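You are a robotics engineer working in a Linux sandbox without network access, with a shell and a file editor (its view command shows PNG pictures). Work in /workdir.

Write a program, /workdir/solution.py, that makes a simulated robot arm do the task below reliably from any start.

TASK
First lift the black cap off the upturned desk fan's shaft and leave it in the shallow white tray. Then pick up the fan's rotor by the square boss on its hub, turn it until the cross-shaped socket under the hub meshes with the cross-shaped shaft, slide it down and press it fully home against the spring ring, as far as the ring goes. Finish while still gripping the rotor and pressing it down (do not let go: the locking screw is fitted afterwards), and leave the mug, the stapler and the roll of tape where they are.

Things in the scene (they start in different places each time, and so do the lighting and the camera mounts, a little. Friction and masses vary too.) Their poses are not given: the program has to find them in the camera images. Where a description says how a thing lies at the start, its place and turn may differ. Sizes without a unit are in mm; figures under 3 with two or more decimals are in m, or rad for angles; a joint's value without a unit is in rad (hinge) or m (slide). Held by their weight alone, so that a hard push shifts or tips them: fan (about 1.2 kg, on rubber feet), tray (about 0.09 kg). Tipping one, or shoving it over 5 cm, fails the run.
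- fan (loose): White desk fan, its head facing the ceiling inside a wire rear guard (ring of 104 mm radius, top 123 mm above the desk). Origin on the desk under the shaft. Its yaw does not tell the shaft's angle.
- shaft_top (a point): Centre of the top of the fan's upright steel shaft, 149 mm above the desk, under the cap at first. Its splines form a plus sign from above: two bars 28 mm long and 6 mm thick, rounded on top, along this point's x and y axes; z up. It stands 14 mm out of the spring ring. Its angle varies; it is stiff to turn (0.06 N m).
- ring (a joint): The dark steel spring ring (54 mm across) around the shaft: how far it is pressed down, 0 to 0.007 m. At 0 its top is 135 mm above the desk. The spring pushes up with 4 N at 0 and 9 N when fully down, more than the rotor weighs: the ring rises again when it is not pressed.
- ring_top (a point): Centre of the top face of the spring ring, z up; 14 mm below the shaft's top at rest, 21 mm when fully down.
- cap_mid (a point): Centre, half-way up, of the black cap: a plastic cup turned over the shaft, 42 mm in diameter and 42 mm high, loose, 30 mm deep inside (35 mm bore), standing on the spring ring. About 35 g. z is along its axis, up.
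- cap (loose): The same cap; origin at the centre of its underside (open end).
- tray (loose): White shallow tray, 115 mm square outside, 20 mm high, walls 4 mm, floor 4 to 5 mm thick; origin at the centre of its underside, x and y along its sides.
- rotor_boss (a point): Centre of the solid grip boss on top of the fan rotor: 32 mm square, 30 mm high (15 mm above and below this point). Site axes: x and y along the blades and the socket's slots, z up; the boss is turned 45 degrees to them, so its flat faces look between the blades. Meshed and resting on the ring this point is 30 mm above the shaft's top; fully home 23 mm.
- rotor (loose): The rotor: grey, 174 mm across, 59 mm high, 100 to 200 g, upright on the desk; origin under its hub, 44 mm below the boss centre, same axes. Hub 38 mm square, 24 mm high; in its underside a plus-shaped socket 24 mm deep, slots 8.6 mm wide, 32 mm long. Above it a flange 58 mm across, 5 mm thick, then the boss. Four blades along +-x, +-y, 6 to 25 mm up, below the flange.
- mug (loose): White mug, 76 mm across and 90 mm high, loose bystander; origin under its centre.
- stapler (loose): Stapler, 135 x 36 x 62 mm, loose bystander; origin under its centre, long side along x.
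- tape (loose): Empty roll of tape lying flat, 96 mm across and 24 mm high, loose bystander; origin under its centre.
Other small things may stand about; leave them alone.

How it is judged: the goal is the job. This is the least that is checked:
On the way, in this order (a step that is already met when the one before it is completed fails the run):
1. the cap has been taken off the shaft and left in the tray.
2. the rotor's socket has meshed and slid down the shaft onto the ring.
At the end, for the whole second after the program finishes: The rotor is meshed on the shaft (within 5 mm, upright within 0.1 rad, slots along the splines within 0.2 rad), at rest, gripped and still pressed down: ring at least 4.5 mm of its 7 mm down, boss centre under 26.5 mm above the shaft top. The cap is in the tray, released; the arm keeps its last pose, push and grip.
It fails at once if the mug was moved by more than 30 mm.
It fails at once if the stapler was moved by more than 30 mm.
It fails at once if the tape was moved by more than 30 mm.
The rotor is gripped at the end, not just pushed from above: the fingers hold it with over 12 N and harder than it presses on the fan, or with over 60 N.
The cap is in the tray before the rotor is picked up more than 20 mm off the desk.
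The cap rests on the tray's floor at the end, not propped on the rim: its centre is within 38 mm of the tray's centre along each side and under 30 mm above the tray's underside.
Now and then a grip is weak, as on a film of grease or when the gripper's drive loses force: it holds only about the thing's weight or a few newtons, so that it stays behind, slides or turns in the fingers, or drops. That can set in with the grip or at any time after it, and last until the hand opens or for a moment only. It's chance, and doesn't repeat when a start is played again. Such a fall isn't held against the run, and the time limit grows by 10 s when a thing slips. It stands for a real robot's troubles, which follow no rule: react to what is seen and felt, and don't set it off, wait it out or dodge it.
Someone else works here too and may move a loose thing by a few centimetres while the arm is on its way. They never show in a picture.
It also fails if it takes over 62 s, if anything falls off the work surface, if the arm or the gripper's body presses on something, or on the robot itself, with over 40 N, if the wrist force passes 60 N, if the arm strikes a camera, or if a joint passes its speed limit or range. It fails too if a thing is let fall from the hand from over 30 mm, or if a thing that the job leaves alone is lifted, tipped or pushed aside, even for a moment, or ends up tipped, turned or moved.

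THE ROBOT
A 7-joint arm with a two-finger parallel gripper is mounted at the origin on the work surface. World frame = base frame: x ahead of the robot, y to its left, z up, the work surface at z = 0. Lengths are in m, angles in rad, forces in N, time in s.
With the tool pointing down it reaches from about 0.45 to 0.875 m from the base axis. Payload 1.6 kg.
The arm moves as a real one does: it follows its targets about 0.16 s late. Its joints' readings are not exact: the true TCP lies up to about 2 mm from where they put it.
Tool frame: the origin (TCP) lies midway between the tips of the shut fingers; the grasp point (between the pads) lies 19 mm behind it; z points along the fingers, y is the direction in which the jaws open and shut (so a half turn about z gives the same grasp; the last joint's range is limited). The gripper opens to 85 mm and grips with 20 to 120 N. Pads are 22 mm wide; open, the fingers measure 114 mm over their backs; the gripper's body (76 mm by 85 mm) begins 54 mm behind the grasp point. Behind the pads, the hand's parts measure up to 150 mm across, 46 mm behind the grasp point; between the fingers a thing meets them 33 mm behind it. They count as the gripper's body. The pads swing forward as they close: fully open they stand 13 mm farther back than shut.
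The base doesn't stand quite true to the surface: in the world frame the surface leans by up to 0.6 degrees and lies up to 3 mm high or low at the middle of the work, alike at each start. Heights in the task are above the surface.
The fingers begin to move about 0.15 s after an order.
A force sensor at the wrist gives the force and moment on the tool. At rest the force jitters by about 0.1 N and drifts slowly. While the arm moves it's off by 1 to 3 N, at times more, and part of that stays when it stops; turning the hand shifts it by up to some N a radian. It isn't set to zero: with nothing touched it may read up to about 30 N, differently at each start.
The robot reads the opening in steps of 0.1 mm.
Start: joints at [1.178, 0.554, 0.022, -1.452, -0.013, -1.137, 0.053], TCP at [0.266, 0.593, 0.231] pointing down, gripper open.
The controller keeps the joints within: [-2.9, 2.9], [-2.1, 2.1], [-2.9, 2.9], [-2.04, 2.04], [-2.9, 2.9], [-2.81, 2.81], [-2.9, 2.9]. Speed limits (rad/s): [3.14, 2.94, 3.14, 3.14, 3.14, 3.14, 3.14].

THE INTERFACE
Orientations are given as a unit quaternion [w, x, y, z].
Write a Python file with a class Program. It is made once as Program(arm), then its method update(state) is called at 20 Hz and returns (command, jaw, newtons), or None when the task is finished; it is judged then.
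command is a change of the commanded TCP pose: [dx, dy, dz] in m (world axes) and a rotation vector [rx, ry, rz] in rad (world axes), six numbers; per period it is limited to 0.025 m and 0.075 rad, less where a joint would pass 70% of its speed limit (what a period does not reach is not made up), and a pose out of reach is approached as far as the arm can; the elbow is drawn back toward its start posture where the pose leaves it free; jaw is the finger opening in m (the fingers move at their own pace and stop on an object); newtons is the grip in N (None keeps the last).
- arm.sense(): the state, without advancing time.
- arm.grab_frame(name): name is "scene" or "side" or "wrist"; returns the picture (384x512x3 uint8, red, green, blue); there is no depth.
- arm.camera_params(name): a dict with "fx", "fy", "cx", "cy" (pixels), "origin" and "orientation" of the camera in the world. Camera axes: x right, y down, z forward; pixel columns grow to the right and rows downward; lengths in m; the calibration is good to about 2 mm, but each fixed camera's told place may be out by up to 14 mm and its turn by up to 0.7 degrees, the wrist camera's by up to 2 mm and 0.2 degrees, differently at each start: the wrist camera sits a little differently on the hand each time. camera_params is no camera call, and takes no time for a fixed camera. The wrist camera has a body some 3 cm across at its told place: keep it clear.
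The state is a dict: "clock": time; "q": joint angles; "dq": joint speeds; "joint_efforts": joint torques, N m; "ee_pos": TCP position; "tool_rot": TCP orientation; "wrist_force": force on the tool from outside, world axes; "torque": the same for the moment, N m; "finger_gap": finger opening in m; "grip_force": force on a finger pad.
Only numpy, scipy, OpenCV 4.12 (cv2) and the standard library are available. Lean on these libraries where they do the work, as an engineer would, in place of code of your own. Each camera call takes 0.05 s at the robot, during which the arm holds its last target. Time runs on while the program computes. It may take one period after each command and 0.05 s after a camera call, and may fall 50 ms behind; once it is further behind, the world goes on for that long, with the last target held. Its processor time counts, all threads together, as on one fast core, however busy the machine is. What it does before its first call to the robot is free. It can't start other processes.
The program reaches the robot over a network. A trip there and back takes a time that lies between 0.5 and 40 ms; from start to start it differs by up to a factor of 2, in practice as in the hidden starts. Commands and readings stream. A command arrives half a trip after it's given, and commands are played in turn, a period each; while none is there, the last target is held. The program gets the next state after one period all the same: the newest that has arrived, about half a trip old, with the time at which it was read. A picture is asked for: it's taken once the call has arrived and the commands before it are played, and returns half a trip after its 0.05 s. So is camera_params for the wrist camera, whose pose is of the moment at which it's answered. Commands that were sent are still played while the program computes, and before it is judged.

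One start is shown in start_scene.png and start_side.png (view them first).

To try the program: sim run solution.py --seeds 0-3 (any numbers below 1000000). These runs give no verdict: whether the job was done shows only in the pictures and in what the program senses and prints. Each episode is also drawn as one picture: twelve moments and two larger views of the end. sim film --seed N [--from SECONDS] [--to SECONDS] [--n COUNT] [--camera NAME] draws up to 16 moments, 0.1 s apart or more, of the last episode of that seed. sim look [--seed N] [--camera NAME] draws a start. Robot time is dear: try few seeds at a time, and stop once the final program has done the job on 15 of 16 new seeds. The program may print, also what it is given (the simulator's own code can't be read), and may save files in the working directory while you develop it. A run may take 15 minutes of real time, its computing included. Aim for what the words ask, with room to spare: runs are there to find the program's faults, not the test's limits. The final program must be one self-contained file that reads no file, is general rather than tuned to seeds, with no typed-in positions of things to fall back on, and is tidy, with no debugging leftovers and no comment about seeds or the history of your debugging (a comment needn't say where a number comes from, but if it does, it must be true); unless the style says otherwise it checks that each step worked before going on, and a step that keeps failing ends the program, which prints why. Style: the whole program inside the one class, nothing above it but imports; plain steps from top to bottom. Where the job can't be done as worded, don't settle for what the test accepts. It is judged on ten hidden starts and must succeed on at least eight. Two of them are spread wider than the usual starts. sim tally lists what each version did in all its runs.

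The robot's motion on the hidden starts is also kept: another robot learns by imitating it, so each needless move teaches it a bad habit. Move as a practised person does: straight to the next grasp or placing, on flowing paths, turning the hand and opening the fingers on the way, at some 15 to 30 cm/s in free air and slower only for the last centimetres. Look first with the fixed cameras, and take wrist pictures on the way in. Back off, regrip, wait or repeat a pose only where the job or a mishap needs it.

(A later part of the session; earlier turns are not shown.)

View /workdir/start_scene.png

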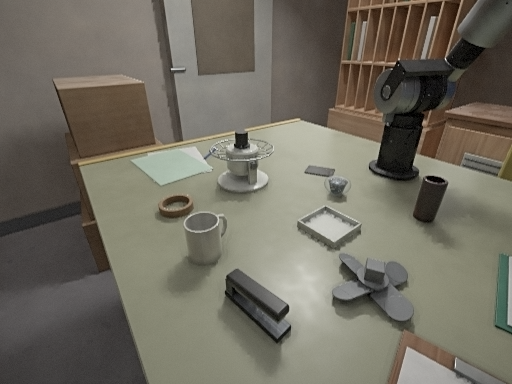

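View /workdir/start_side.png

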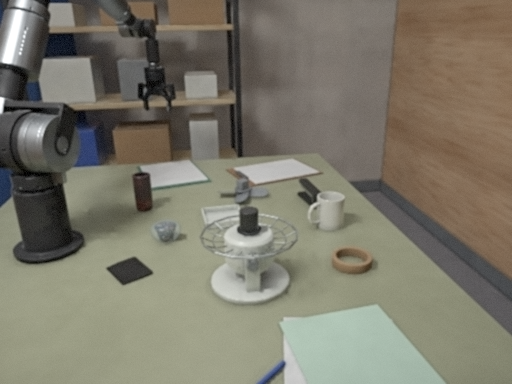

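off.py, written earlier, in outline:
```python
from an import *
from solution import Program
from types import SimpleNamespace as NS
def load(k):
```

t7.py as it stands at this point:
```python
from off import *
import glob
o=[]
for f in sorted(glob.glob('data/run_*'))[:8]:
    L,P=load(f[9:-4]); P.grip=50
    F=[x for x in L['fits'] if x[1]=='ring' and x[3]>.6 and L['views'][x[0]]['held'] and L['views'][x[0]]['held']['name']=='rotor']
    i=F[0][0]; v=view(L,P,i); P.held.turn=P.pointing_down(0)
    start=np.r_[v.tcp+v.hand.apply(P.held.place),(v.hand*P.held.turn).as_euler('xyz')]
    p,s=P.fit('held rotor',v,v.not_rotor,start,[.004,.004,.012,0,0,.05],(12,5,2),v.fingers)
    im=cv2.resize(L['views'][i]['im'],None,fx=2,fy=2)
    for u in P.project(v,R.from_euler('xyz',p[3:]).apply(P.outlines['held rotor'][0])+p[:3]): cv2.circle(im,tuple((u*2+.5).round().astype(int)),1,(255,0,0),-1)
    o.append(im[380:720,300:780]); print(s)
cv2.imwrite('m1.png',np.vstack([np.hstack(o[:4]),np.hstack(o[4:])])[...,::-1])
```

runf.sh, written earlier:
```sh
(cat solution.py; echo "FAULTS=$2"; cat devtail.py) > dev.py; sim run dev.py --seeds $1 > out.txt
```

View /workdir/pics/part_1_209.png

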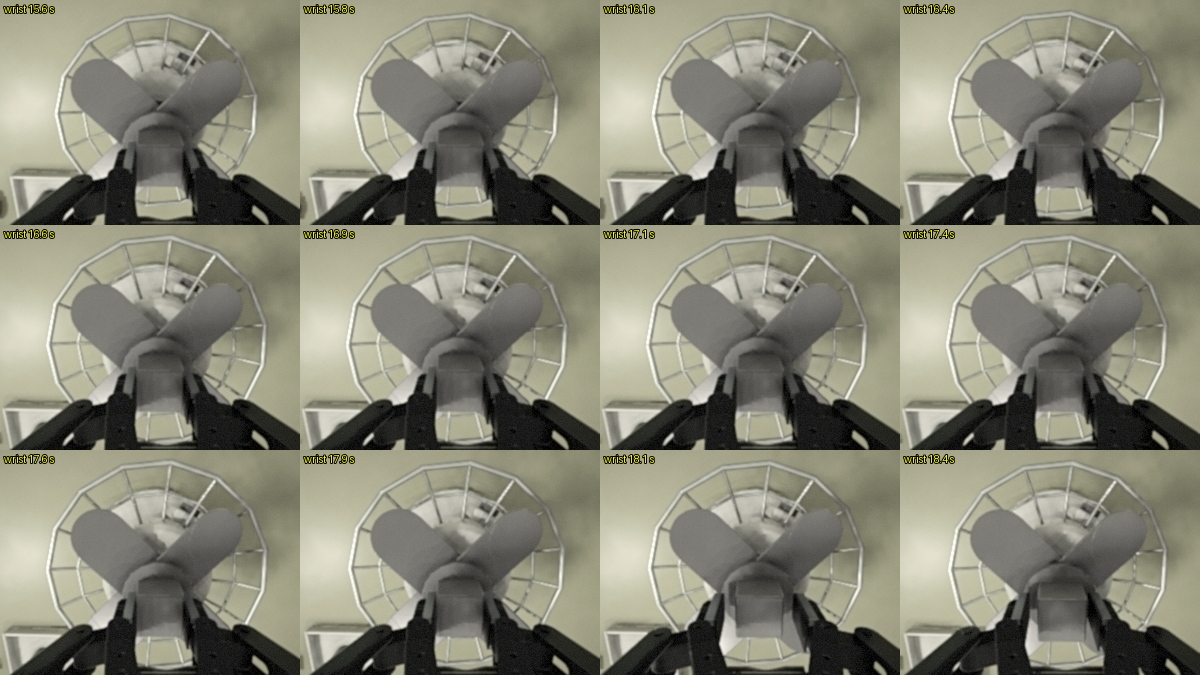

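```bash
cd /workdir && bash runf.sh 209 "{}"; cat out.txt
cat > t7.py <<'E'
from off import *
import glob
for f in sorted(glob.glob('data/run_*.pkl')):
    k=f[9:-4]; L,P=load(k); row=[]
    for i,kind,pose,sh in L['fits']:
        v=L['views'][i]
        if kind=='rotor' and v.get('held') and v['held']['name']=='rotor':
            row.append('%d:%.1f(%.2f)'%(i,1e3*R.from_quat(v['hand']).inv().apply(pose[:3]-v['tcp'])[2],sh))
    print(k,*row)
E
python3 t7.py
```

```text
seed 209: ran (25.95 s, 0.05 s of it while the program computed)
  peaks (forces smoothed over 0.04 s; joint_speed as a share of its limit): {'wrist_N': 21.16, 'joint_speed': 0.23}
  printed:
    rough [ 0.43  -0.174  0.135] [0.628 0.    0.   ] [0.502 0.264 0.   ]
    3.40 v0 capped [ 421.9 -178.5  129.6] [0. 0. 0.] 0.96 27ms
    3.87 v1 capped [ 421.8 -177.6  129.5] [0. 0. 0.] 1.00 32ms
    5.78 v2 ring [ 420.8 -179.1  131.6] [0. 0. 0.] 1.00 24ms
       shaft True 0.698
    6.59 v3 cap [602.3 -21.1 146.6] [ 0.    -0.    -0.001] 0.91 36ms
       held [-2.3 -1.2 15.5] [ 0. -0. -1.]
    6.59 v3 tray [627.7  -2.6  -3. ] [0.    0.    1.458] 0.87 32ms
    7.00 v4 cap [625.3  -2.7  86.1] [-0.    -0.003  0.001] 1.00 24ms
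       held [-2.3 -1.2 15.5] [ 0.  0. -1.]
    7.00 v4 tray [627.4  -3.6  -1.7] [0.    0.    1.458] 1.00 48ms
       spot_cap [ 0.62743237 -0.00356846  0.        ]
    10.43 v6 rotor [513.9 266.3   0.8] [0.    0.    1.261] 0.78 35ms
    10.90 v7 rotor [514.3 265.9   1.4] [0.    0.    1.265] 0.76 36ms
    12.3 s, rotor: it slipped out of the fingers
    13.42 v8 rotor [514.4 265.2   1.9] [0.    0.    1.262] 0.90 32ms
    13.88 v9 rotor [514.1 265.2   3.2] [0.    0.    1.267] 0.77 39ms
    15.3 s, rotor: it slipped out of the fingers
    16.39 v10 rotor [513.6 265.2   1.6] [0.    0.    1.264] 0.88 36ms
    16.85 v11 rotor [513.4 265.2   3.3] [0.    0.    1.267] 0.75 40ms
    18.42 v12 rotor [513.8 266.2  62.1] [-0.003 -0.    -1.885] 0.74 23ms
       held [-0.7 -1.5 36.9] [ 0.  0. -1.]
    20.43 v13 rotor [ 428.  -112.3  201.3] [ 0.     0.001 -2.434] 0.68 28ms
       held [-0.4 -1.2 37.4] [ 0.  0. -1.]
    20.43 v13 ring [ 422.3 -178.8  131.1] [0. 0. 0.] 1.00 20ms
       shaft True 0.702
    23.59 v14 rotor [ 422.4 -178.8  124.7] [-0.     0.    -2.444] 0.65 23ms
       held [-0.5 -1.3 37.3] [ 0.  0. -1.]
    Done: the cap is in the tray, and the rotor is gripped and pressed home.
    log 0.9342
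    after: load 20.9..22.7 grip 88
seed 209 drawn, picture: /workdir/pics/film_102_209.png
1 run
0.9184 8:31.3(0.60) 9:35.1(0.69) 10:34.8(0.60) 11:34.8(0.74) 12:34.5(0.71)
0.9195 10:33.4(0.71) 11:33.8(0.76) 12:33.9(0.68) 13:33.8(0.72) 14:33.8(0.70) 15:33.9(0.72) 16:33.8(0.67) 17:33.7(0.67)
0.9249 13:34.7(0.70) 14:35.7(0.76) 15:36.4(0.60)
0.9262 11:31.9(0.02) 11:39.4(0.21) 15:36.7(0.76) 16:36.7(0.73) 17:36.4(0.59)
0.9289 8:34.6(0.73) 11:35.1(0.75) 12:34.6(0.66) 13:34.5(0.54)
0.9293 9:34.8(0.78) 10:34.8(0.66) 11:34.3(0.55) 12:34.3(0.57)
0.9298 8:31.5(0.76) 9:31.9(0.64) 10:31.6(0.58)
0.9318 8:33.9(0.67) 9:34.3(0.62) 10:34.2(0.54)
0.9325 6:35.0(0.72) 13:37.1(0.79) 14:37.4(0.72) 15:37.0(0.66)
0.9334 8:35.3(0.69) 9:34.5(0.66) 10:34.3(0.65)
0.9342 12:36.9(0.74) 13:37.4(0.68) 14:37.3(0.65)
0.9364 11:36.4(0.77) 12:36.1(0.70)
0.9392 8:35.6(0.64) 9:35.9(0.66) 10:29.8(0.44) 10:29.0(0.52) 11:34.0(0.50) 12:34.0(0.45)
0.9415 11:34.8(0.76) 15:34.2(0.70) 16:33.0(0.60)
0.9430 11:35.3(0.76) 16:36.0(0.72) 17:35.5(0.63) 18:35.5(0.43) 18:35.3(0.48)
0.9448 11:35.4(0.79) 12:35.9(0.74) 13:36.6(0.57)
0.9642 8:34.4(0.68) 9:33.5(0.71) 10:33.5(0.61) 11:33.5(0.69) 12:33.5(0.68) 13:33.5(0.64) 14:33.8(0.57) 15:33.6(0.59) 16:33.7(0.60) 17:33.6(0.56)
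```

```bash
cd /workdir && cat tl.py; python3 tl.py 0.9342 11.2 12.6; python3 tl.py 0.9342 14.3 15.5;  python3 tl.py 0.9342 17.3 18.3;  python3 tl.py 0.9342 21.0 23.8 2
```

```text
import sys
from an import *
L=pickle.load(open(f'data/run_{sys.argv[1]}.pkl','rb')); a,b=float(sys.argv[2]),float(sys.argv[3]); k=int(sys.argv[4]) if len(sys.argv)>4 else 1
f0=L['log'][0][0]['wrist_force'];t0=L['log'][0][0]['torque']
for st,p,y,j in L['log'][::k]:
    if a<=st['clock']<=b:
        T=rot(st['tool_rot'])
        print('%.2f'%st['clock'],(p*1e3).round(1),(st['ee_pos']*1e3).round(1),'%.3f %.3f'%(y,np.arctan2(T[1,0],T[0,0])),(st['wrist_force']-f0).round(1),(st['torque']-t0).round(2),'%.0f %.1f %.0f'%(j*1e3,st['finger_gap']*1e3,st['grip_force']))
11.20 [514.1 265.9  39.3] [513.5 266.3  63.2] -1.093 -1.096 [ 1.2 -1.3  0.6] [ 0.23  0.44 -0.16] 62 62.0 0
11.25 [514.2 265.9  36.9] [513.6 266.2  56.4] -1.092 -1.095 [ 2.1 -1.5  0.3] [ 0.23  0.45 -0.15] 62 62.0 0
11.30 [514.3 265.9  36. ] [513.5 265.9  50. ] -1.092 -1.094 [ 0.6 -1.2 -0. ] [ 0.23  0.44 -0.15] 62 62.0 0
11.35 [514.3 265.9  35.4] [513.5 265.7  44.6] -1.091 -1.093 [ 1.  -1.3 -0. ] [ 0.23  0.44 -0.16] 62 62.0 0
11.40 [514.3 265.9  35.4] [513.6 265.5  40.5] -1.091 -1.092 [ 1.3 -2.2 -0.2] [ 0.23  0.44 -0.15] 0 62.0 0
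11.45 [514.3 265.9  35.4] [513.7 265.4  37.9] -1.091 -1.092 [ 1.  -2.  -0.7] [ 0.23  0.46 -0.15] 0 62.0 0
11.50 [514.3 265.9  35.4] [513.9 265.5  36.6] -1.091 -1.091 [ 0.5 -2.  -0.1] [ 0.23  0.44 -0.15] 0 62.0 0
11.55 [514.3 265.9  35.4] [514.2 265.6  36.1] -1.091 -1.091 [ 1.  -1.3  0.2] [ 0.23  0.44 -0.16] 0 62.0 0
11.60 [514.3 265.9  35.4] [514.4 265.8  36. ] -1.091 -1.090 [ 1.  -1.1  0. ] [ 0.23  0.44 -0.16] 0 57.3 0
11.65 [514.3 265.9  35.4] [514.6 265.9  36. ] -1.091 -1.090 [ 1.  -1.5 -0. ] [ 0.23  0.44 -0.16] 0 50.1 0
11.70 [514.3 265.9  35.4] [514.6 266.   36. ] -1.091 -1.090 [ 0.9 -1.2  0.1] [ 0.23  0.45 -0.15] 0 42.6 0
11.75 [514.3 265.9  35.4] [514.5 266.1  36. ] -1.091 -1.090 [ 0.9 -1.3 -0.2] [ 0.23  0.45 -0.15] 0 35.1 0
11.80 [514.3 265.9  35.4] [514.8 266.3  36.1] -1.091 -1.090 [-1.7 -0.9 21.4] [ 0.42  0.63 -0.15] 0 31.4 43
11.85 [514.3 265.9  37.7] [514.8 266.3  36.1] -1.091 -1.090 [ 0.1 -0.4  8.9] [ 0.38  0.45 -0.14] 0 31.4 41
11.90 [514.3 265.9  42.2] [514.8 266.3  36.1] -1.091 -1.090 [0.1 0.2 9.2] [ 0.5   0.43 -0.12] 0 31.4 41
11.95 [514.3 265.9  48.9] [514.8 266.3  36.1] -1.091 -1.091 [0.7 0.6 7.5] [ 0.57  0.35 -0.12] 0 31.4 41
12.00 [514.3 265.9  57.9] [514.5 266.   36.4] -1.091 -1.091 [ 1.1 -1.1 -2.4] [ 0.25  0.43 -0.14] 0 31.4 40
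12.05 [514.3 265.9  69.2] [513.3 265.1  37.8] -1.091 -1.091 [ 0.7 -0.9 -2.2] [ 0.23  0.47 -0.15] 0 31.7 17
12.10 [514.3 265.9  82.7] [512.7 264.4  41.6] -1.091 -1.092 [ 1.  -1.5 -2. ] [ 0.22  0.48 -0.14] 0 31.8 11
12.15 [514.3 265.9  96.7] [512.8 264.2  48.1] -1.091 -1.092 [ 0.3 -3.  -2.3] [ 0.2   0.5  -0.15] 0 31.8 9
12.20 [514.3 265.9 110.7] [513.  264.4  57.2] -1.091 -1.092 [ 0.  -1.3 -1.1] [ 0.19  0.52 -0.16] 0 31.8 6
12.25 [514.3 265.9 124.7] [513.5 264.8  68.4] -1.091 -1.092 [ 1.9 -0.3 -0.3] [ 0.23  0.44 -0.15] 0 26.8 0
12.30 [514.3 265.9 136.4] [513.9 265.2  81.1] -1.091 -1.092 [ 1.  -1.7 -0.9] [ 0.23  0.45 -0.15] 62 18.7 0
12.35 [514.3 265.9 145.9] [514.1 265.5  94.7] -1.091 -1.092 [ 1.3 -2.1 -1.5] [ 0.23  0.46 -0.14] 62 10.6 0
12.40 [514.3 265.9 153.2] [514.4 265.9 108.5] -1.091 -1.093 [ 0.1 -1.6 -1.3] [ 0.23  0.46 -0.15] 62 2.6 0
12.45 [514.3 265.9 158.4] [514.7 266.2 121.6] -1.091 -1.093 [-0.8 -1.3 -0.1] [ 0.23  0.45 -0.15] 62 0.1 0
12.50 [514.3 265.9 162.5] [514.9 266.3 133.5] -1.091 -1.093 [-0.2 -0.7  0.9] [ 0.22  0.44 -0.16] 62 4.8 0
12.55 [514.3 265.9 165.1] [515.1 266.4 143.3] -1.091 -1.093 [-0.3  0.2  1. ] [ 0.23  0.44 -0.15] 62 12.1 0
12.60 [514.3 265.9 166.1] [515.1 266.4 151.2] -1.091 -1.093 [ 0.1 -1.1 -0.3] [ 0.23  0.45 -0.15] 62 19.6 0
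14.32 [514.1 265.2  37.2] [513.9 265.2  47.5] -1.090 -1.090 [ 1.  -0.3  0.5] [ 0.23  0.45 -0.15] 62 62.0 0
14.38 [514.1 265.2  37.2] [513.7 265.   43.2] -1.090 -1.090 [ 0.9 -0.1  0.5] [ 0.22  0.45 -0.15] 0 62.0 0
14.43 [514.1 265.2  37.2] [513.7 264.9  40.2] -1.090 -1.090 [ 1.2 -0.3 -0.3] [ 0.23  0.45 -0.15] 0 62.0 0
14.47 [514.1 265.2  37.2] [513.8 264.9  38.6] -1.090 -1.090 [ 0.6 -0.8 -0.2] [ 0.23  0.44 -0.15] 0 62.0 0
14.53 [514.1 265.2  37.2] [514. 265.  38.] -1.090 -1.090 [ 0.9 -1.3  0.1] [ 0.22  0.44 -0.15] 0 62.0 0
14.57 [514.1 265.2  37.2] [514.2 265.2  37.9] -1.090 -1.090 [ 0.9 -1.1  0.2] [ 0.23  0.44 -0.15] 0 57.3 0
14.62 [514.1 265.2  37.2] [514.4 265.3  37.9] -1.090 -1.090 [ 1.  -1.1  0.1] [ 0.22  0.44 -0.15] 0 50.1 0
14.68 [514.1 265.2  37.2] [514.4 265.4  37.9] -1.090 -1.090 [ 0.8 -1.   0.2] [ 0.22  0.44 -0.15] 0 42.6 0
14.72 [514.1 265.2  37.2] [514.5 265.5  37.9] -1.090 -1.090 [ 1.2 -0.7  0.8] [ 0.19  0.54 -0.16] 0 35.1 1
14.78 [514.1 265.2  37.2] [514.7 265.6  38. ] -1.090 -1.089 [-0.7 -1.1 21.1] [ 0.3   0.68 -0.15] 0 31.2 43
14.82 [514.1 265.2  39.5] [514.7 265.6  38. ] -1.090 -1.089 [-0.5 -1.1 11.5] [ 0.28  0.57 -0.15] 0 31.2 42
14.88 [514.1 265.2  44. ] [514.7 265.6  38. ] -1.090 -1.089 [-0.7 -1.1 12.3] [ 0.27  0.62 -0.17] 0 31.2 42
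14.93 [514.1 265.2  50.7] [514.7 265.6  38. ] -1.090 -1.089 [ 0.5 -1.3  7.7] [ 0.22  0.44 -0.18] 0 31.2 41
14.97 [514.1 265.2  59.7] [514.3 265.5  38.3] -1.090 -1.089 [ 1.  -0.6 -2.5] [ 0.26  0.43 -0.16] 0 31.2 40
15.03 [514.1 265.2  71. ] [513.1 264.9  39.7] -1.090 -1.090 [ 1.3 -1.  -1.8] [ 0.22  0.45 -0.15] 0 31.8 14
15.07 [514.1 265.2  84.5] [512.2 264.4  43.4] -1.090 -1.090 [-0.3 -0.8 -2.5] [ 0.22  0.48 -0.14] 0 31.8 8
15.12 [514.1 265.2  98.5] [512.4 264.1  49.9] -1.090 -1.090 [-0.  -1.5 -2.7] [ 0.21  0.48 -0.15] 0 31.8 7
15.18 [514.1 265.2 112.5] [512.7 264.   59. ] -1.090 -1.091 [ 0.8  0.  -1.9] [ 0.25  0.39 -0.16] 0 31.8 3
15.22 [514.1 265.2 126.5] [513.1 264.2  70.2] -1.090 -1.091 [-0.2 -1.4  0.1] [ 0.23  0.45 -0.16] 0 25.9 0
15.28 [514.1 265.2 138.2] [513.5 264.6  82.8] -1.090 -1.092 [ 1.  -0.4 -1.1] [ 0.23  0.45 -0.15] 62 17.8 0
15.32 [514.1 265.2 147.7] [513.8 264.9  96.4] -1.090 -1.092 [ 0.9 -1.  -1.8] [ 0.23  0.46 -0.15] 62 9.7 0
15.38 [514.1 265.2 155. ] [514.1 265.1 110.2] -1.090 -1.092 [ 0.6 -1.8 -0.7] [ 0.23  0.46 -0.16] 62 1.8 0
15.43 [514.1 265.2 160.2] [514.5 265.3 123.4] -1.090 -1.092 [ 0.4 -1.6 -1.5] [ 0.23  0.45 -0.15] 62 0.0 0
15.47 [514.1 265.2 164.3] [514.7 265.5 135.2] -1.090 -1.092 [ 0.8 -1.4  0.5] [ 0.23  0.44 -0.15] 62 4.7 0
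17.30 [513.4 265.2  37.3] [513.1 265.4  48.1] -1.089 -1.089 [ 2.  -1.2 -1.1] [ 0.23  0.45 -0.15] 62 62.0 0
17.35 [513.4 265.2  37.3] [513.  265.1  43.6] -1.089 -1.089 [ 1.7 -0.5 -0.9] [ 0.23  0.45 -0.14] 62 62.0 0
17.40 [513.4 265.2  37.3] [512.9 265.   40.5] -1.089 -1.089 [ 0.8 -0.5 -0.2] [ 0.22  0.44 -0.15] 0 62.0 0
17.45 [513.4 265.2  37.3] [513.  265.   38.8] -1.089 -1.089 [ 0.7 -0.6 -0.3] [ 0.23  0.44 -0.15] 0 62.0 0
17.50 [513.4 265.2  37.3] [513.2 265.   38. ] -1.089 -1.089 [ 0.7 -1.1  0. ] [ 0.23  0.45 -0.15] 0 62.0 0
17.55 [513.4 265.2  37.3] [513.5 265.2  37.9] -1.089 -1.089 [ 0.7 -1.   0.1] [ 0.23  0.44 -0.14] 0 62.0 0
17.60 [513.4 265.2  37.3] [513.7 265.3  37.9] -1.089 -1.089 [ 0.5 -1.   0. ] [ 0.22  0.45 -0.15] 0 57.3 0
17.65 [513.4 265.2  37.3] [513.7 265.4  37.9] -1.089 -1.089 [ 0.6 -0.8 -0. ] [ 0.23  0.45 -0.15] 0 50.1 0
17.70 [513.4 265.2  37.3] [513.8 265.4  37.9] -1.089 -1.089 [ 0.5 -1.   0. ] [ 0.23  0.44 -0.15] 0 42.6 0
17.75 [513.4 265.2  37.3] [513.8 265.5  37.9] -1.089 -1.089 [ 0.9 -0.6  0.5] [ 0.2   0.51 -0.15] 0 35.1 0
17.80 [513.4 265.2  37.3] [514.  265.6  38. ] -1.089 -1.089 [-1.  -1.1 21. ] [ 0.3   0.68 -0.16] 0 31.2 43
17.85 [513.4 265.2  39.5] [514.  265.6  38. ] -1.089 -1.089 [-0.8 -1.1 11.9] [ 0.27  0.59 -0.15] 0 31.2 42
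17.90 [513.4 265.2  44. ] [514.  265.6  38. ] -1.089 -1.089 [-0.9 -1.2 12.7] [ 0.26  0.64 -0.17] 0 31.2 42
17.95 [513.4 265.2  50.8] [514.  265.6  38. ] -1.089 -1.089 [ 0.2 -1.   7.8] [ 0.27  0.48 -0.17] 0 31.2 41
18.00 [513.4 265.2  59.8] [513.6 265.4  38.3] -1.089 -1.089 [ 1.1 -1.4 -2.4] [ 0.24  0.44 -0.15] 0 31.2 40
18.05 [513.4 265.2  71. ] [512.4 264.9  39.8] -1.089 -1.089 [ 1.2 -1.  -2.1] [ 0.23  0.44 -0.15] 0 31.2 40
18.10 [513.4 265.2  84.5] [511.3 264.4  43.3] -1.089 -1.089 [ 0.4 -1.3 -2.7] [ 0.23  0.48 -0.15] 0 31.2 40
18.15 [513.4 265.2  98.5] [511.2 264.2  49.7] -1.089 -1.090 [ 1.9 -2.3 -3.1] [ 0.22  0.46 -0.15] 0 31.2 40
18.20 [513.4 265.2 112.5] [511.7 264.1  58.8] -1.089 -1.090 [ 0.  -2.  -3.1] [ 0.22  0.44 -0.15] 0 31.2 40
18.25 [513.4 265.2 126.5] [512.2 264.2  69.9] -1.089 -1.091 [-0.4 -1.3 -2.1] [ 0.23  0.43 -0.15] 0 31.2 40
18.30 [513.4 265.2 140.5] [512.5 264.5  82.6] -1.089 -1.092 [-0.3 -0.9 -2. ] [ 0.24  0.45 -0.14] 0 31.2 40
21.08 [ 421.  -179.1  191.5] [ 420.7 -174.6  196.1] -1.655 -1.658 [ 1.4 -1.6 -2.7] [ 0.33  0.41 -0.18] 0 30.5 85
21.18 [ 421.  -179.1  189.5] [ 420.4 -178.4  193.4] -1.655 -1.658 [ 0.4 -1.7 -1.5] [ 0.34  0.41 -0.19] 0 30.5 85
21.28 [ 421.  -179.1  187.5] [ 420.9 -179.1  191.9] -1.655 -1.657 [ 0.5 -1.  -2. ] [ 0.37  0.39 -0.2 ] 0 30.5 85
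21.38 [ 421.  -179.1  186.1] [ 421.2 -179.   190.1] -1.655 -1.655 [ 0.9 -1.2 -1.9] [ 0.38  0.4  -0.19] 0 30.5 85
21.48 [ 421.  -179.1  184.7] [ 421.2 -178.9  188.2] -1.655 -1.655 [ 0.7 -1.3 -2. ] [ 0.38  0.4  -0.19] 0 30.5 85
21.58 [ 421.  -179.1  183.3] [ 421.2 -178.9  186.5] -1.655 -1.655 [ 0.2 -1.8 -1.8] [ 0.38  0.41 -0.19] 0 30.5 85
21.68 [ 421.  -179.1  181.9] [ 421.1 -179.   185. ] -1.655 -1.655 [ 0.2 -1.5 -1.8] [ 0.39  0.41 -0.19] 0 30.5 85
21.78 [ 421.  -179.1  180.5] [ 421.1 -179.1  183.5] -1.655 -1.655 [ 0.4 -1.3 -2.2] [ 0.38  0.41 -0.19] 0 30.5 85
21.88 [ 421.  -179.1  179.1] [ 421.1 -179.1  182.1] -1.655 -1.655 [ 0.6 -1.2 -1.6] [ 0.38  0.4  -0.19] 0 30.5 85
21.98 [ 421.  -179.1  177.7] [ 421.1 -179.1  180.7] -1.655 -1.655 [-0.  -1.4 -1.3] [ 0.38  0.41 -0.2 ] 0 30.5 85
22.08 [ 421.  -179.1  175.5] [ 421.1 -179.1  179.3] -1.655 -1.655 [ 0.7 -1.7 -1.9] [ 0.38  0.4  -0.19] 0 30.5 85
22.18 [ 421.  -179.1  172.5] [ 421.1 -179.2  177.8] -1.655 -1.655 [ 0.3 -1.4 -1.8] [ 0.38  0.4  -0.19] 0 30.5 85
22.28 [ 421.  -179.1  169.5] [ 421.2 -179.2  175.6] -1.655 -1.655 [ 0.4 -0.9 -1.5] [ 0.38  0.41 -0.19] 0 30.5 85
22.38 [ 421.  -179.1  167.5] [ 421.1 -179.1  172.7] -1.655 -1.655 [ 0.5 -1.6 -1.7] [ 0.38  0.4  -0.19] 0 30.5 85
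22.48 [ 421.  -179.1  165.5] [ 421.  -179.1  169.9] -1.655 -1.656 [ 0.2 -1.4 -1.6] [ 0.38  0.4  -0.18] 0 30.5 85
22.58 [ 421.  -179.1  163.5] [ 421.  -179.2  167.9] -1.655 -1.655 [-0.4 -0.6  3.1] [ 0.55  0.64 -0.19] 0 30.5 85
22.68 [ 421.  -179.1  163. ] [ 421.  -179.2  166. ] -1.655 -1.656 [-0.3 -0.3  4.6] [ 0.62  0.72 -0.18] 0 30.5 86
22.78 [ 421.  -179.1  162.5] [ 421.  -179.1  164.4] -1.655 -1.656 [-0.7 -0.2  5.8] [ 0.65  0.75 -0.19] 0 30.5 86
22.88 [ 421.  -179.1  162. ] [ 421.  -179.1  163.5] -1.655 -1.655 [-0.8  0.1  5.9] [ 0.68  0.78 -0.19] 0 30.5 86
22.98 [ 421.  -179.1  161.5] [ 421.  -179.1  162.9] -1.655 -1.655 [-0.9  0.1  6.6] [ 0.69  0.8  -0.18] 0 30.5 86
23.08 [ 420.9 -179.1  161. ] [ 421.  -179.1  162.5] -1.655 -1.655 [-1.   0.2  6.8] [ 0.7   0.82 -0.19] 0 30.5 86
23.18 [ 420.9 -179.   160.8] [ 421.1 -179.2  162.1] -1.655 -1.655 [-1.6  0.8 12.6] [ 0.83  0.96 -0.19] 0 30.5 87
23.28 [ 420.8 -179.   160.8] [ 421.1 -179.2  162.1] -1.655 -1.655 [-2.5  1.  16.1] [ 0.89  1.15 -0.2 ] 0 30.5 87
23.38 [ 420.7 -178.9  160.8] [ 421.1 -179.2  162.1] -1.655 -1.655 [-3.   1.  16.7] [ 0.91  1.27 -0.2 ] 0 30.5 87
23.48 [ 420.5 -178.8  160.8] [ 421.1 -179.2  162. ] -1.655 -1.655 [-2.9  1.1 18.5] [ 0.94  1.28 -0.2 ] 0 30.5 87
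```

```bash
cd /workdir && sed -i 's/^    TRIES = 4/    TRIES = 5/' solution.py && awk 'length>120' solution.py; sim run solution.py --seeds 300-305
```

```text
seed 300: ran (19.33 s, 0.06 s of it while the program computed)
  peaks (forces smoothed over 0.04 s; joint_speed as a share of its limit): {'wrist_N': 22.08, 'joint_speed': 0.2}; upsets: ['tray was moved 15 mm at 6.6 s']
  printed:
    Done: the cap is in the tray, and the rotor is gripped and pressed home.
seed 301: ran (19.72 s)
  peaks (forces smoothed over 0.04 s; joint_speed as a share of its limit): {'wrist_N': 16.11, 'joint_speed': 0.25}; upsets: ['tray was moved 23 mm at 6.6 s']
  printed:
    Done: the cap is in the tray, and the rotor is gripped and pressed home.
seed 302: ran (21.03 s)
  peaks (forces smoothed over 0.04 s; joint_speed as a share of its limit): {'wrist_N': 14.63, 'joint_speed': 0.33}; upsets: ['tray was moved 35 mm at 2.1 s']
  printed:
    Done: the cap is in the tray, and the rotor is gripped and pressed home.
seed 303: ran (19.04 s)
  peaks (forces smoothed over 0.04 s; joint_speed as a share of its limit): {'wrist_N': 20.75, 'joint_speed': 0.19}
  printed:
    Done: the cap is in the tray, and the rotor is gripped and pressed home.
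seed 304: ran (18.05 s)
  peaks (forces smoothed over 0.04 s; joint_speed as a share of its limit): {'wrist_N': 16.06, 'joint_speed': 0.19}
  printed:
    Done: the cap is in the tray, and the rotor is gripped and pressed home.
seed 305: ran (18.01 s)
  peaks (forces smoothed over 0.04 s; joint_speed as a share of its limit): {'wrist_N': 26.01, 'joint_speed': 0.2}; upsets: ['tray was moved 32 mm at 2.2 s']
  printed:
    Done: the cap is in the tray, and the rotor is gripped and pressed home.
seed 300 drawn, picture: /workdir/pics/film_108_300.png
seed 301 drawn, picture: /workdir/pics/film_108_301.png
seed 302 drawn, picture: /workdir/pics/film_108_302.png
seed 303 drawn, picture: /workdir/pics/film_108_303.png
seed 304 drawn, picture: /workdir/pics/film_108_304.png
seed 305 drawn, picture: /workdir/pics/film_108_305.png
6 run
```

```bash
cd /workdir && sim run solution.py --seeds 306-310
```

```text
seed 306: ran (21.57 s)
  peaks (forces smoothed over 0.04 s; joint_speed as a share of its limit): {'wrist_N': 21.3, 'joint_speed': 0.49}; upsets: ['tray was moved 31 mm at 2.3 s']
  printed:
    11.9 s, rotor: it slipped out of the fingers
    Done: the cap is in the tray, and the rotor is gripped and pressed home.
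seed 307: ran (16.92 s)
  peaks (forces smoothed over 0.04 s; joint_speed as a share of its limit): {'wrist_N': 17.48, 'joint_speed': 0.19}
  printed:
    Done: the cap is in the tray, and the rotor is gripped and pressed home.
seed 308: ran (21.49 s)
  peaks (forces smoothed over 0.04 s; joint_speed as a share of its limit): {'wrist_N': 17.06, 'joint_speed': 0.24}; upsets: ['tray was moved 21 mm at 2.0 s']
  printed:
    Done: the cap is in the tray, and the rotor is gripped and pressed home.
seed 309: ran (17.1 s)
  peaks (forces smoothed over 0.04 s; joint_speed as a share of its limit): {'wrist_N': 23.33, 'joint_speed': 0.26}
  printed:
    Done: the cap is in the tray, and the rotor is gripped and pressed home.
seed 310: ran (17.98 s)
  peaks (forces smoothed over 0.04 s; joint_speed as a share of its limit): {'wrist_N': 18.91, 'joint_speed': 0.34}
  printed:
    Done: the cap is in the tray, and the rotor is gripped and pressed home.
seed 306 drawn, picture: /workdir/pics/film_113_306.png
seed 307 drawn, picture: /workdir/pics/film_113_307.png
seed 308 drawn, picture: /workdir/pics/film_113_308.png
seed 309 drawn, picture: /workdir/pics/film_113_309.png
seed 310 drawn, picture: /workdir/pics/film_113_310.png
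5 run
```

```bash
cd /workdir && sim run solution.py --seeds 311-315; sim tally | tail -6; python3 - <<'E'
import cv2,glob,numpy as np
o=[]
for s in range(300,316):
    im=cv2.imread(glob.glob(f'pics/film_*_{s}.png')[0]); w=im[675:,:600]; sd=im[675:,600:]
    t=np.hstack([cv2.resize(w,(320,240),interpolation=cv2.INTER_AREA),cv2.resize(im[450:675,900:],(320,240)),cv2.resize(sd,(320,240),interpolation=cv2.INTER_AREA)])
    cv2.putText(t,str(s),(5,235),0,.7,(0,255,255),2); o.append(t)
for k in (0,1): cv2.imwrite(f'end{k}.png',np.vstack([np.hstack(o[8*k+i:8*k+i+2]) for i in range(0,8,2)]))
E
```

```text
seed 311: ran (21.17 s)
  peaks (forces smoothed over 0.04 s; joint_speed as a share of its limit): {'wrist_N': 15.97, 'joint_speed': 0.2}
  printed:
    17.3 s, rotor: the grip is weak, gripping again on the shaft
    Done: the cap is in the tray, and the rotor is gripped and pressed home.
seed 312: ran (18.53 s)
  peaks (forces smoothed over 0.04 s; joint_speed as a share of its limit): {'wrist_N': 15.92, 'joint_speed': 0.18}; upsets: ['tray was moved 31 mm at 5.2 s']
  printed:
    Done: the cap is in the tray, and the rotor is gripped and pressed home.
seed 313: ran (21.02 s)
  peaks (forces smoothed over 0.04 s; joint_speed as a share of its limit): {'wrist_N': 17.12, 'joint_speed': 0.18}; upsets: ['tray was moved 16 mm at 2.8 s']
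  printed:
    17.0 s, rotor: the grip is weak, gripping again on the shaft
    Done: the cap is in the tray, and the rotor is gripped and pressed home.
seed 314: ran (19.44 s)
  peaks (forces smoothed over 0.04 s; joint_speed as a share of its limit): {'wrist_N': 17.21, 'joint_speed': 0.21}; upsets: ['tray was moved 18 mm at 6.0 s']
  printed:
    Done: the cap is in the tray, and the rotor is gripped and pressed home.
seed 315: ran (16.87 s)
  peaks (forces smoothed over 0.04 s; joint_speed as a share of its limit): {'wrist_N': 15.63, 'joint_speed': 0.2}
  printed:
    Done: the cap is in the tray, and the rotor is gripped and pressed home.
seed 311 drawn, picture: /workdir/pics/film_118_311.png
seed 312 drawn, picture: /workdir/pics/film_118_312.png
seed 313 drawn, picture: /workdir/pics/film_118_313.png
seed 314 drawn, picture: /workdir/pics/film_118_314.png
seed 315 drawn, picture: /workdir/pics/film_118_315.png
5 run
version 9, dev.py: 3 runs, on seeds 126-128; peak wrist force 31 N, highest fall 0 mm, largest shift of a thing to be left alone 0 mm
version 10, dev.py: 4 runs, on seeds 8-11; peak wrist force 23 N, highest fall 0 mm, largest shift of a thing to be left alone 0 mm
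version 11, solution.py: 10 runs, on seeds 200-209; peak wrist force 27 N, highest fall 0 mm, largest shift of a thing to be left alone 0 mm
version 12, dev.py: 1 runs, on seeds 205; peak wrist force 18 N, highest fall 0 mm, largest shift of a thing to be left alone 0 mm
version 13, dev.py: 1 runs, on seeds 209; peak wrist force 21 N, highest fall 0 mm, largest shift of a thing to be left alone 0 mm
version 14, solution.py as it stands: 16 runs, on seeds 300-315; peak wrist force 26 N, highest fall 0 mm, largest shift of a thing to be left alone 0 mm
```

View /workdir/end0.png

View /workdir/end1.png

```bash
cd /workdir && sim film --seed 311 --from 15.4 --to 17.6 --n 12 --camera wrist; sim film --seed 313 --from 15.0 --to 17.2 --n 12 --camera wrist
```

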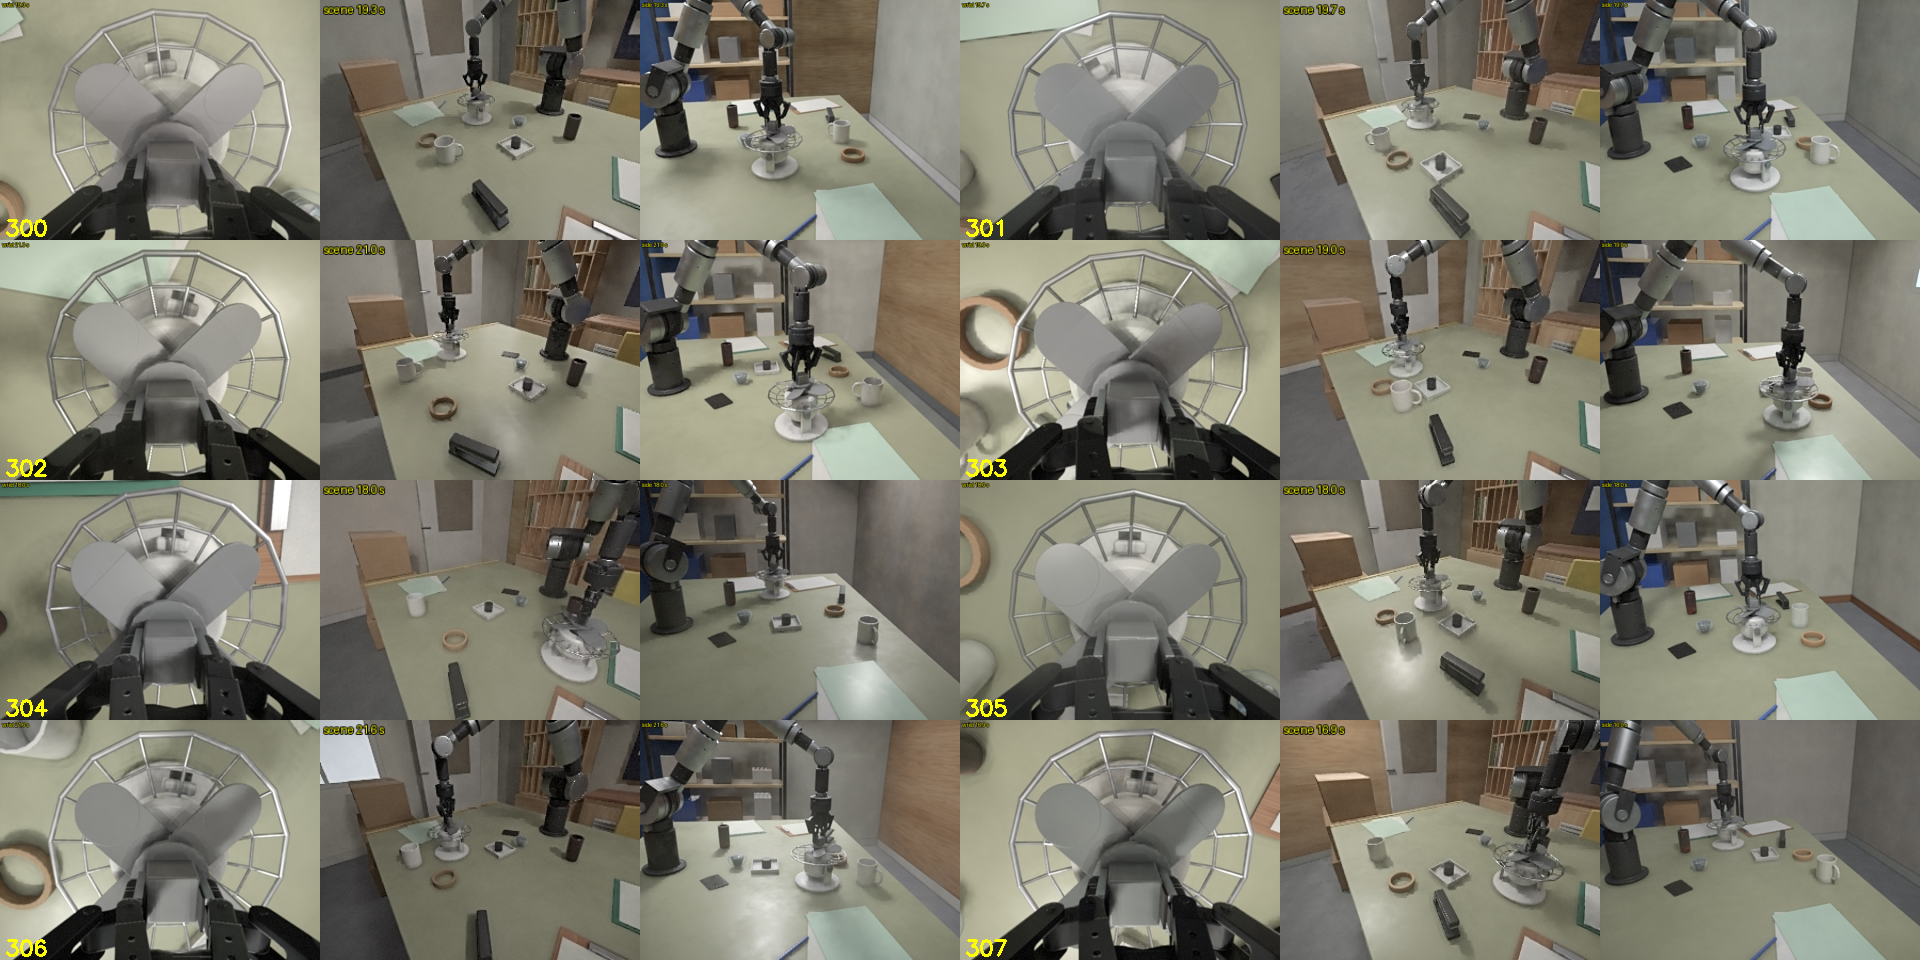

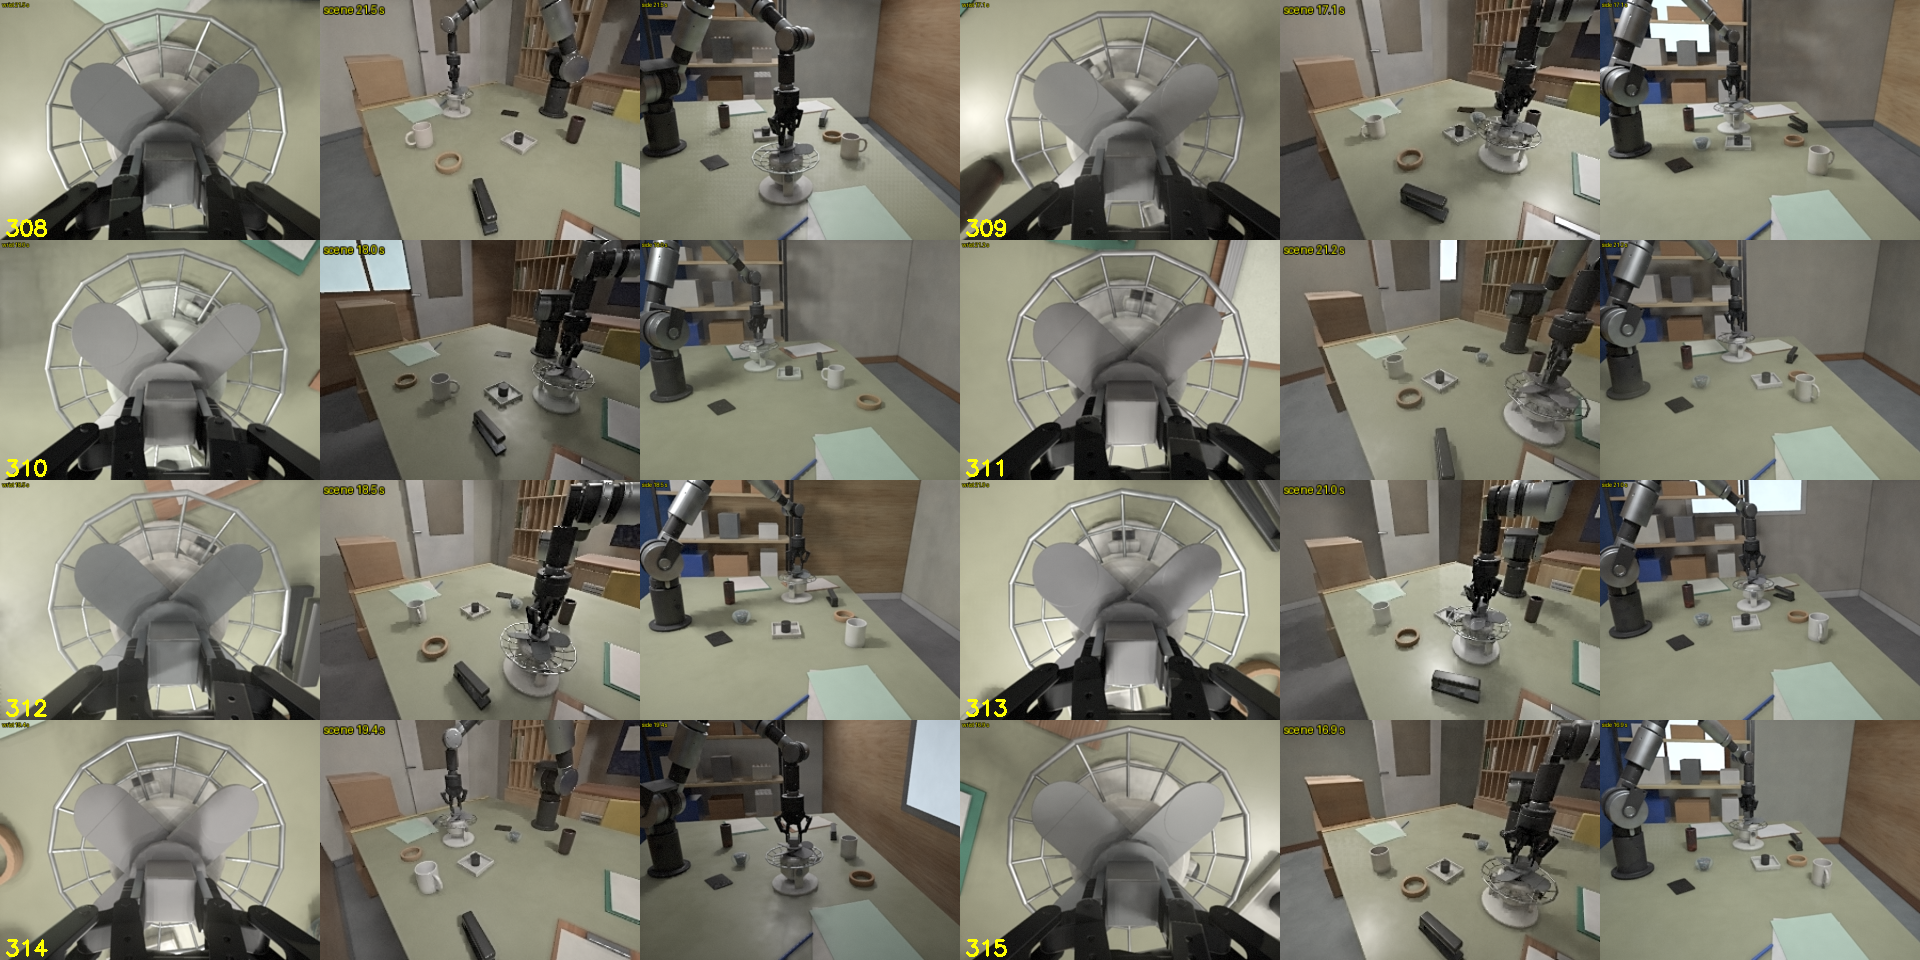

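```text
picture: /workdir/pics/part_2_311.png
picture: /workdir/pics/part_3_313.png
```

View /workdir/pics/part_2_311.png

View /workdir/pics/part_3_313.png

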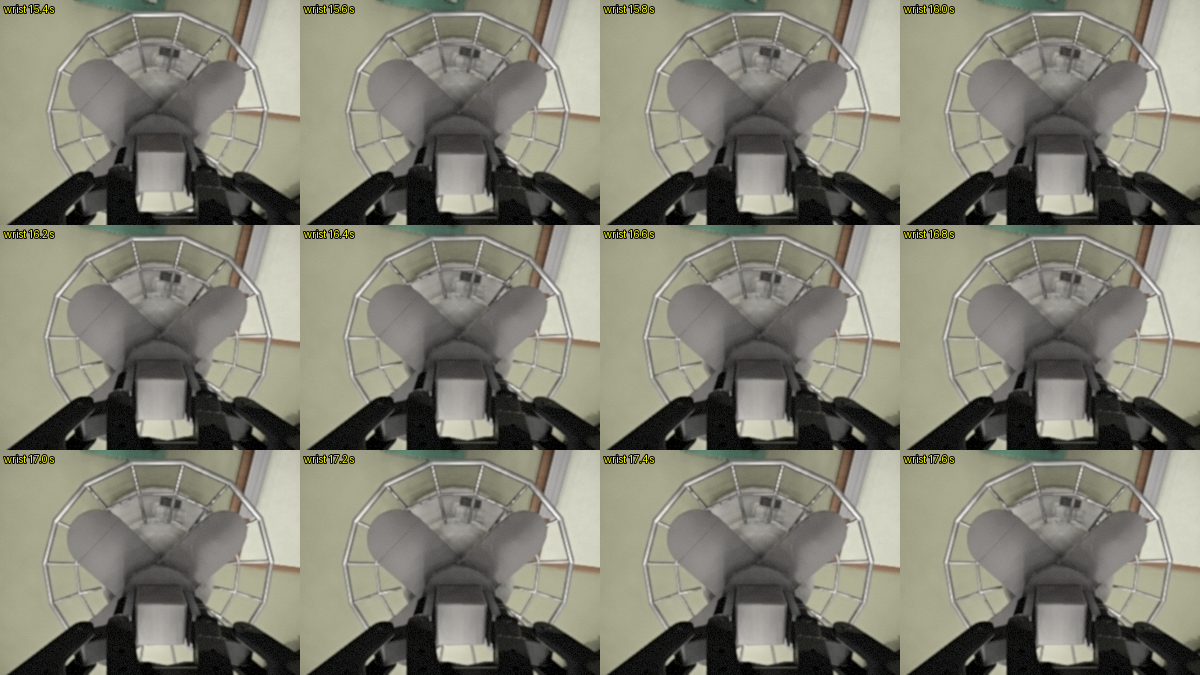

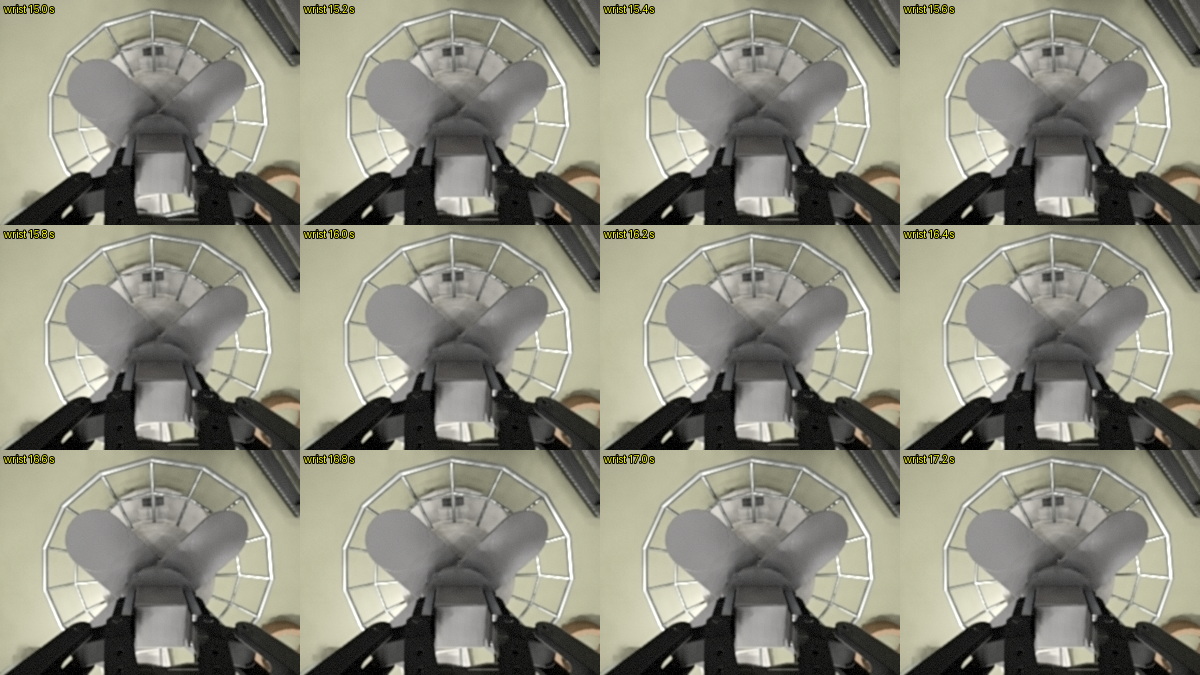

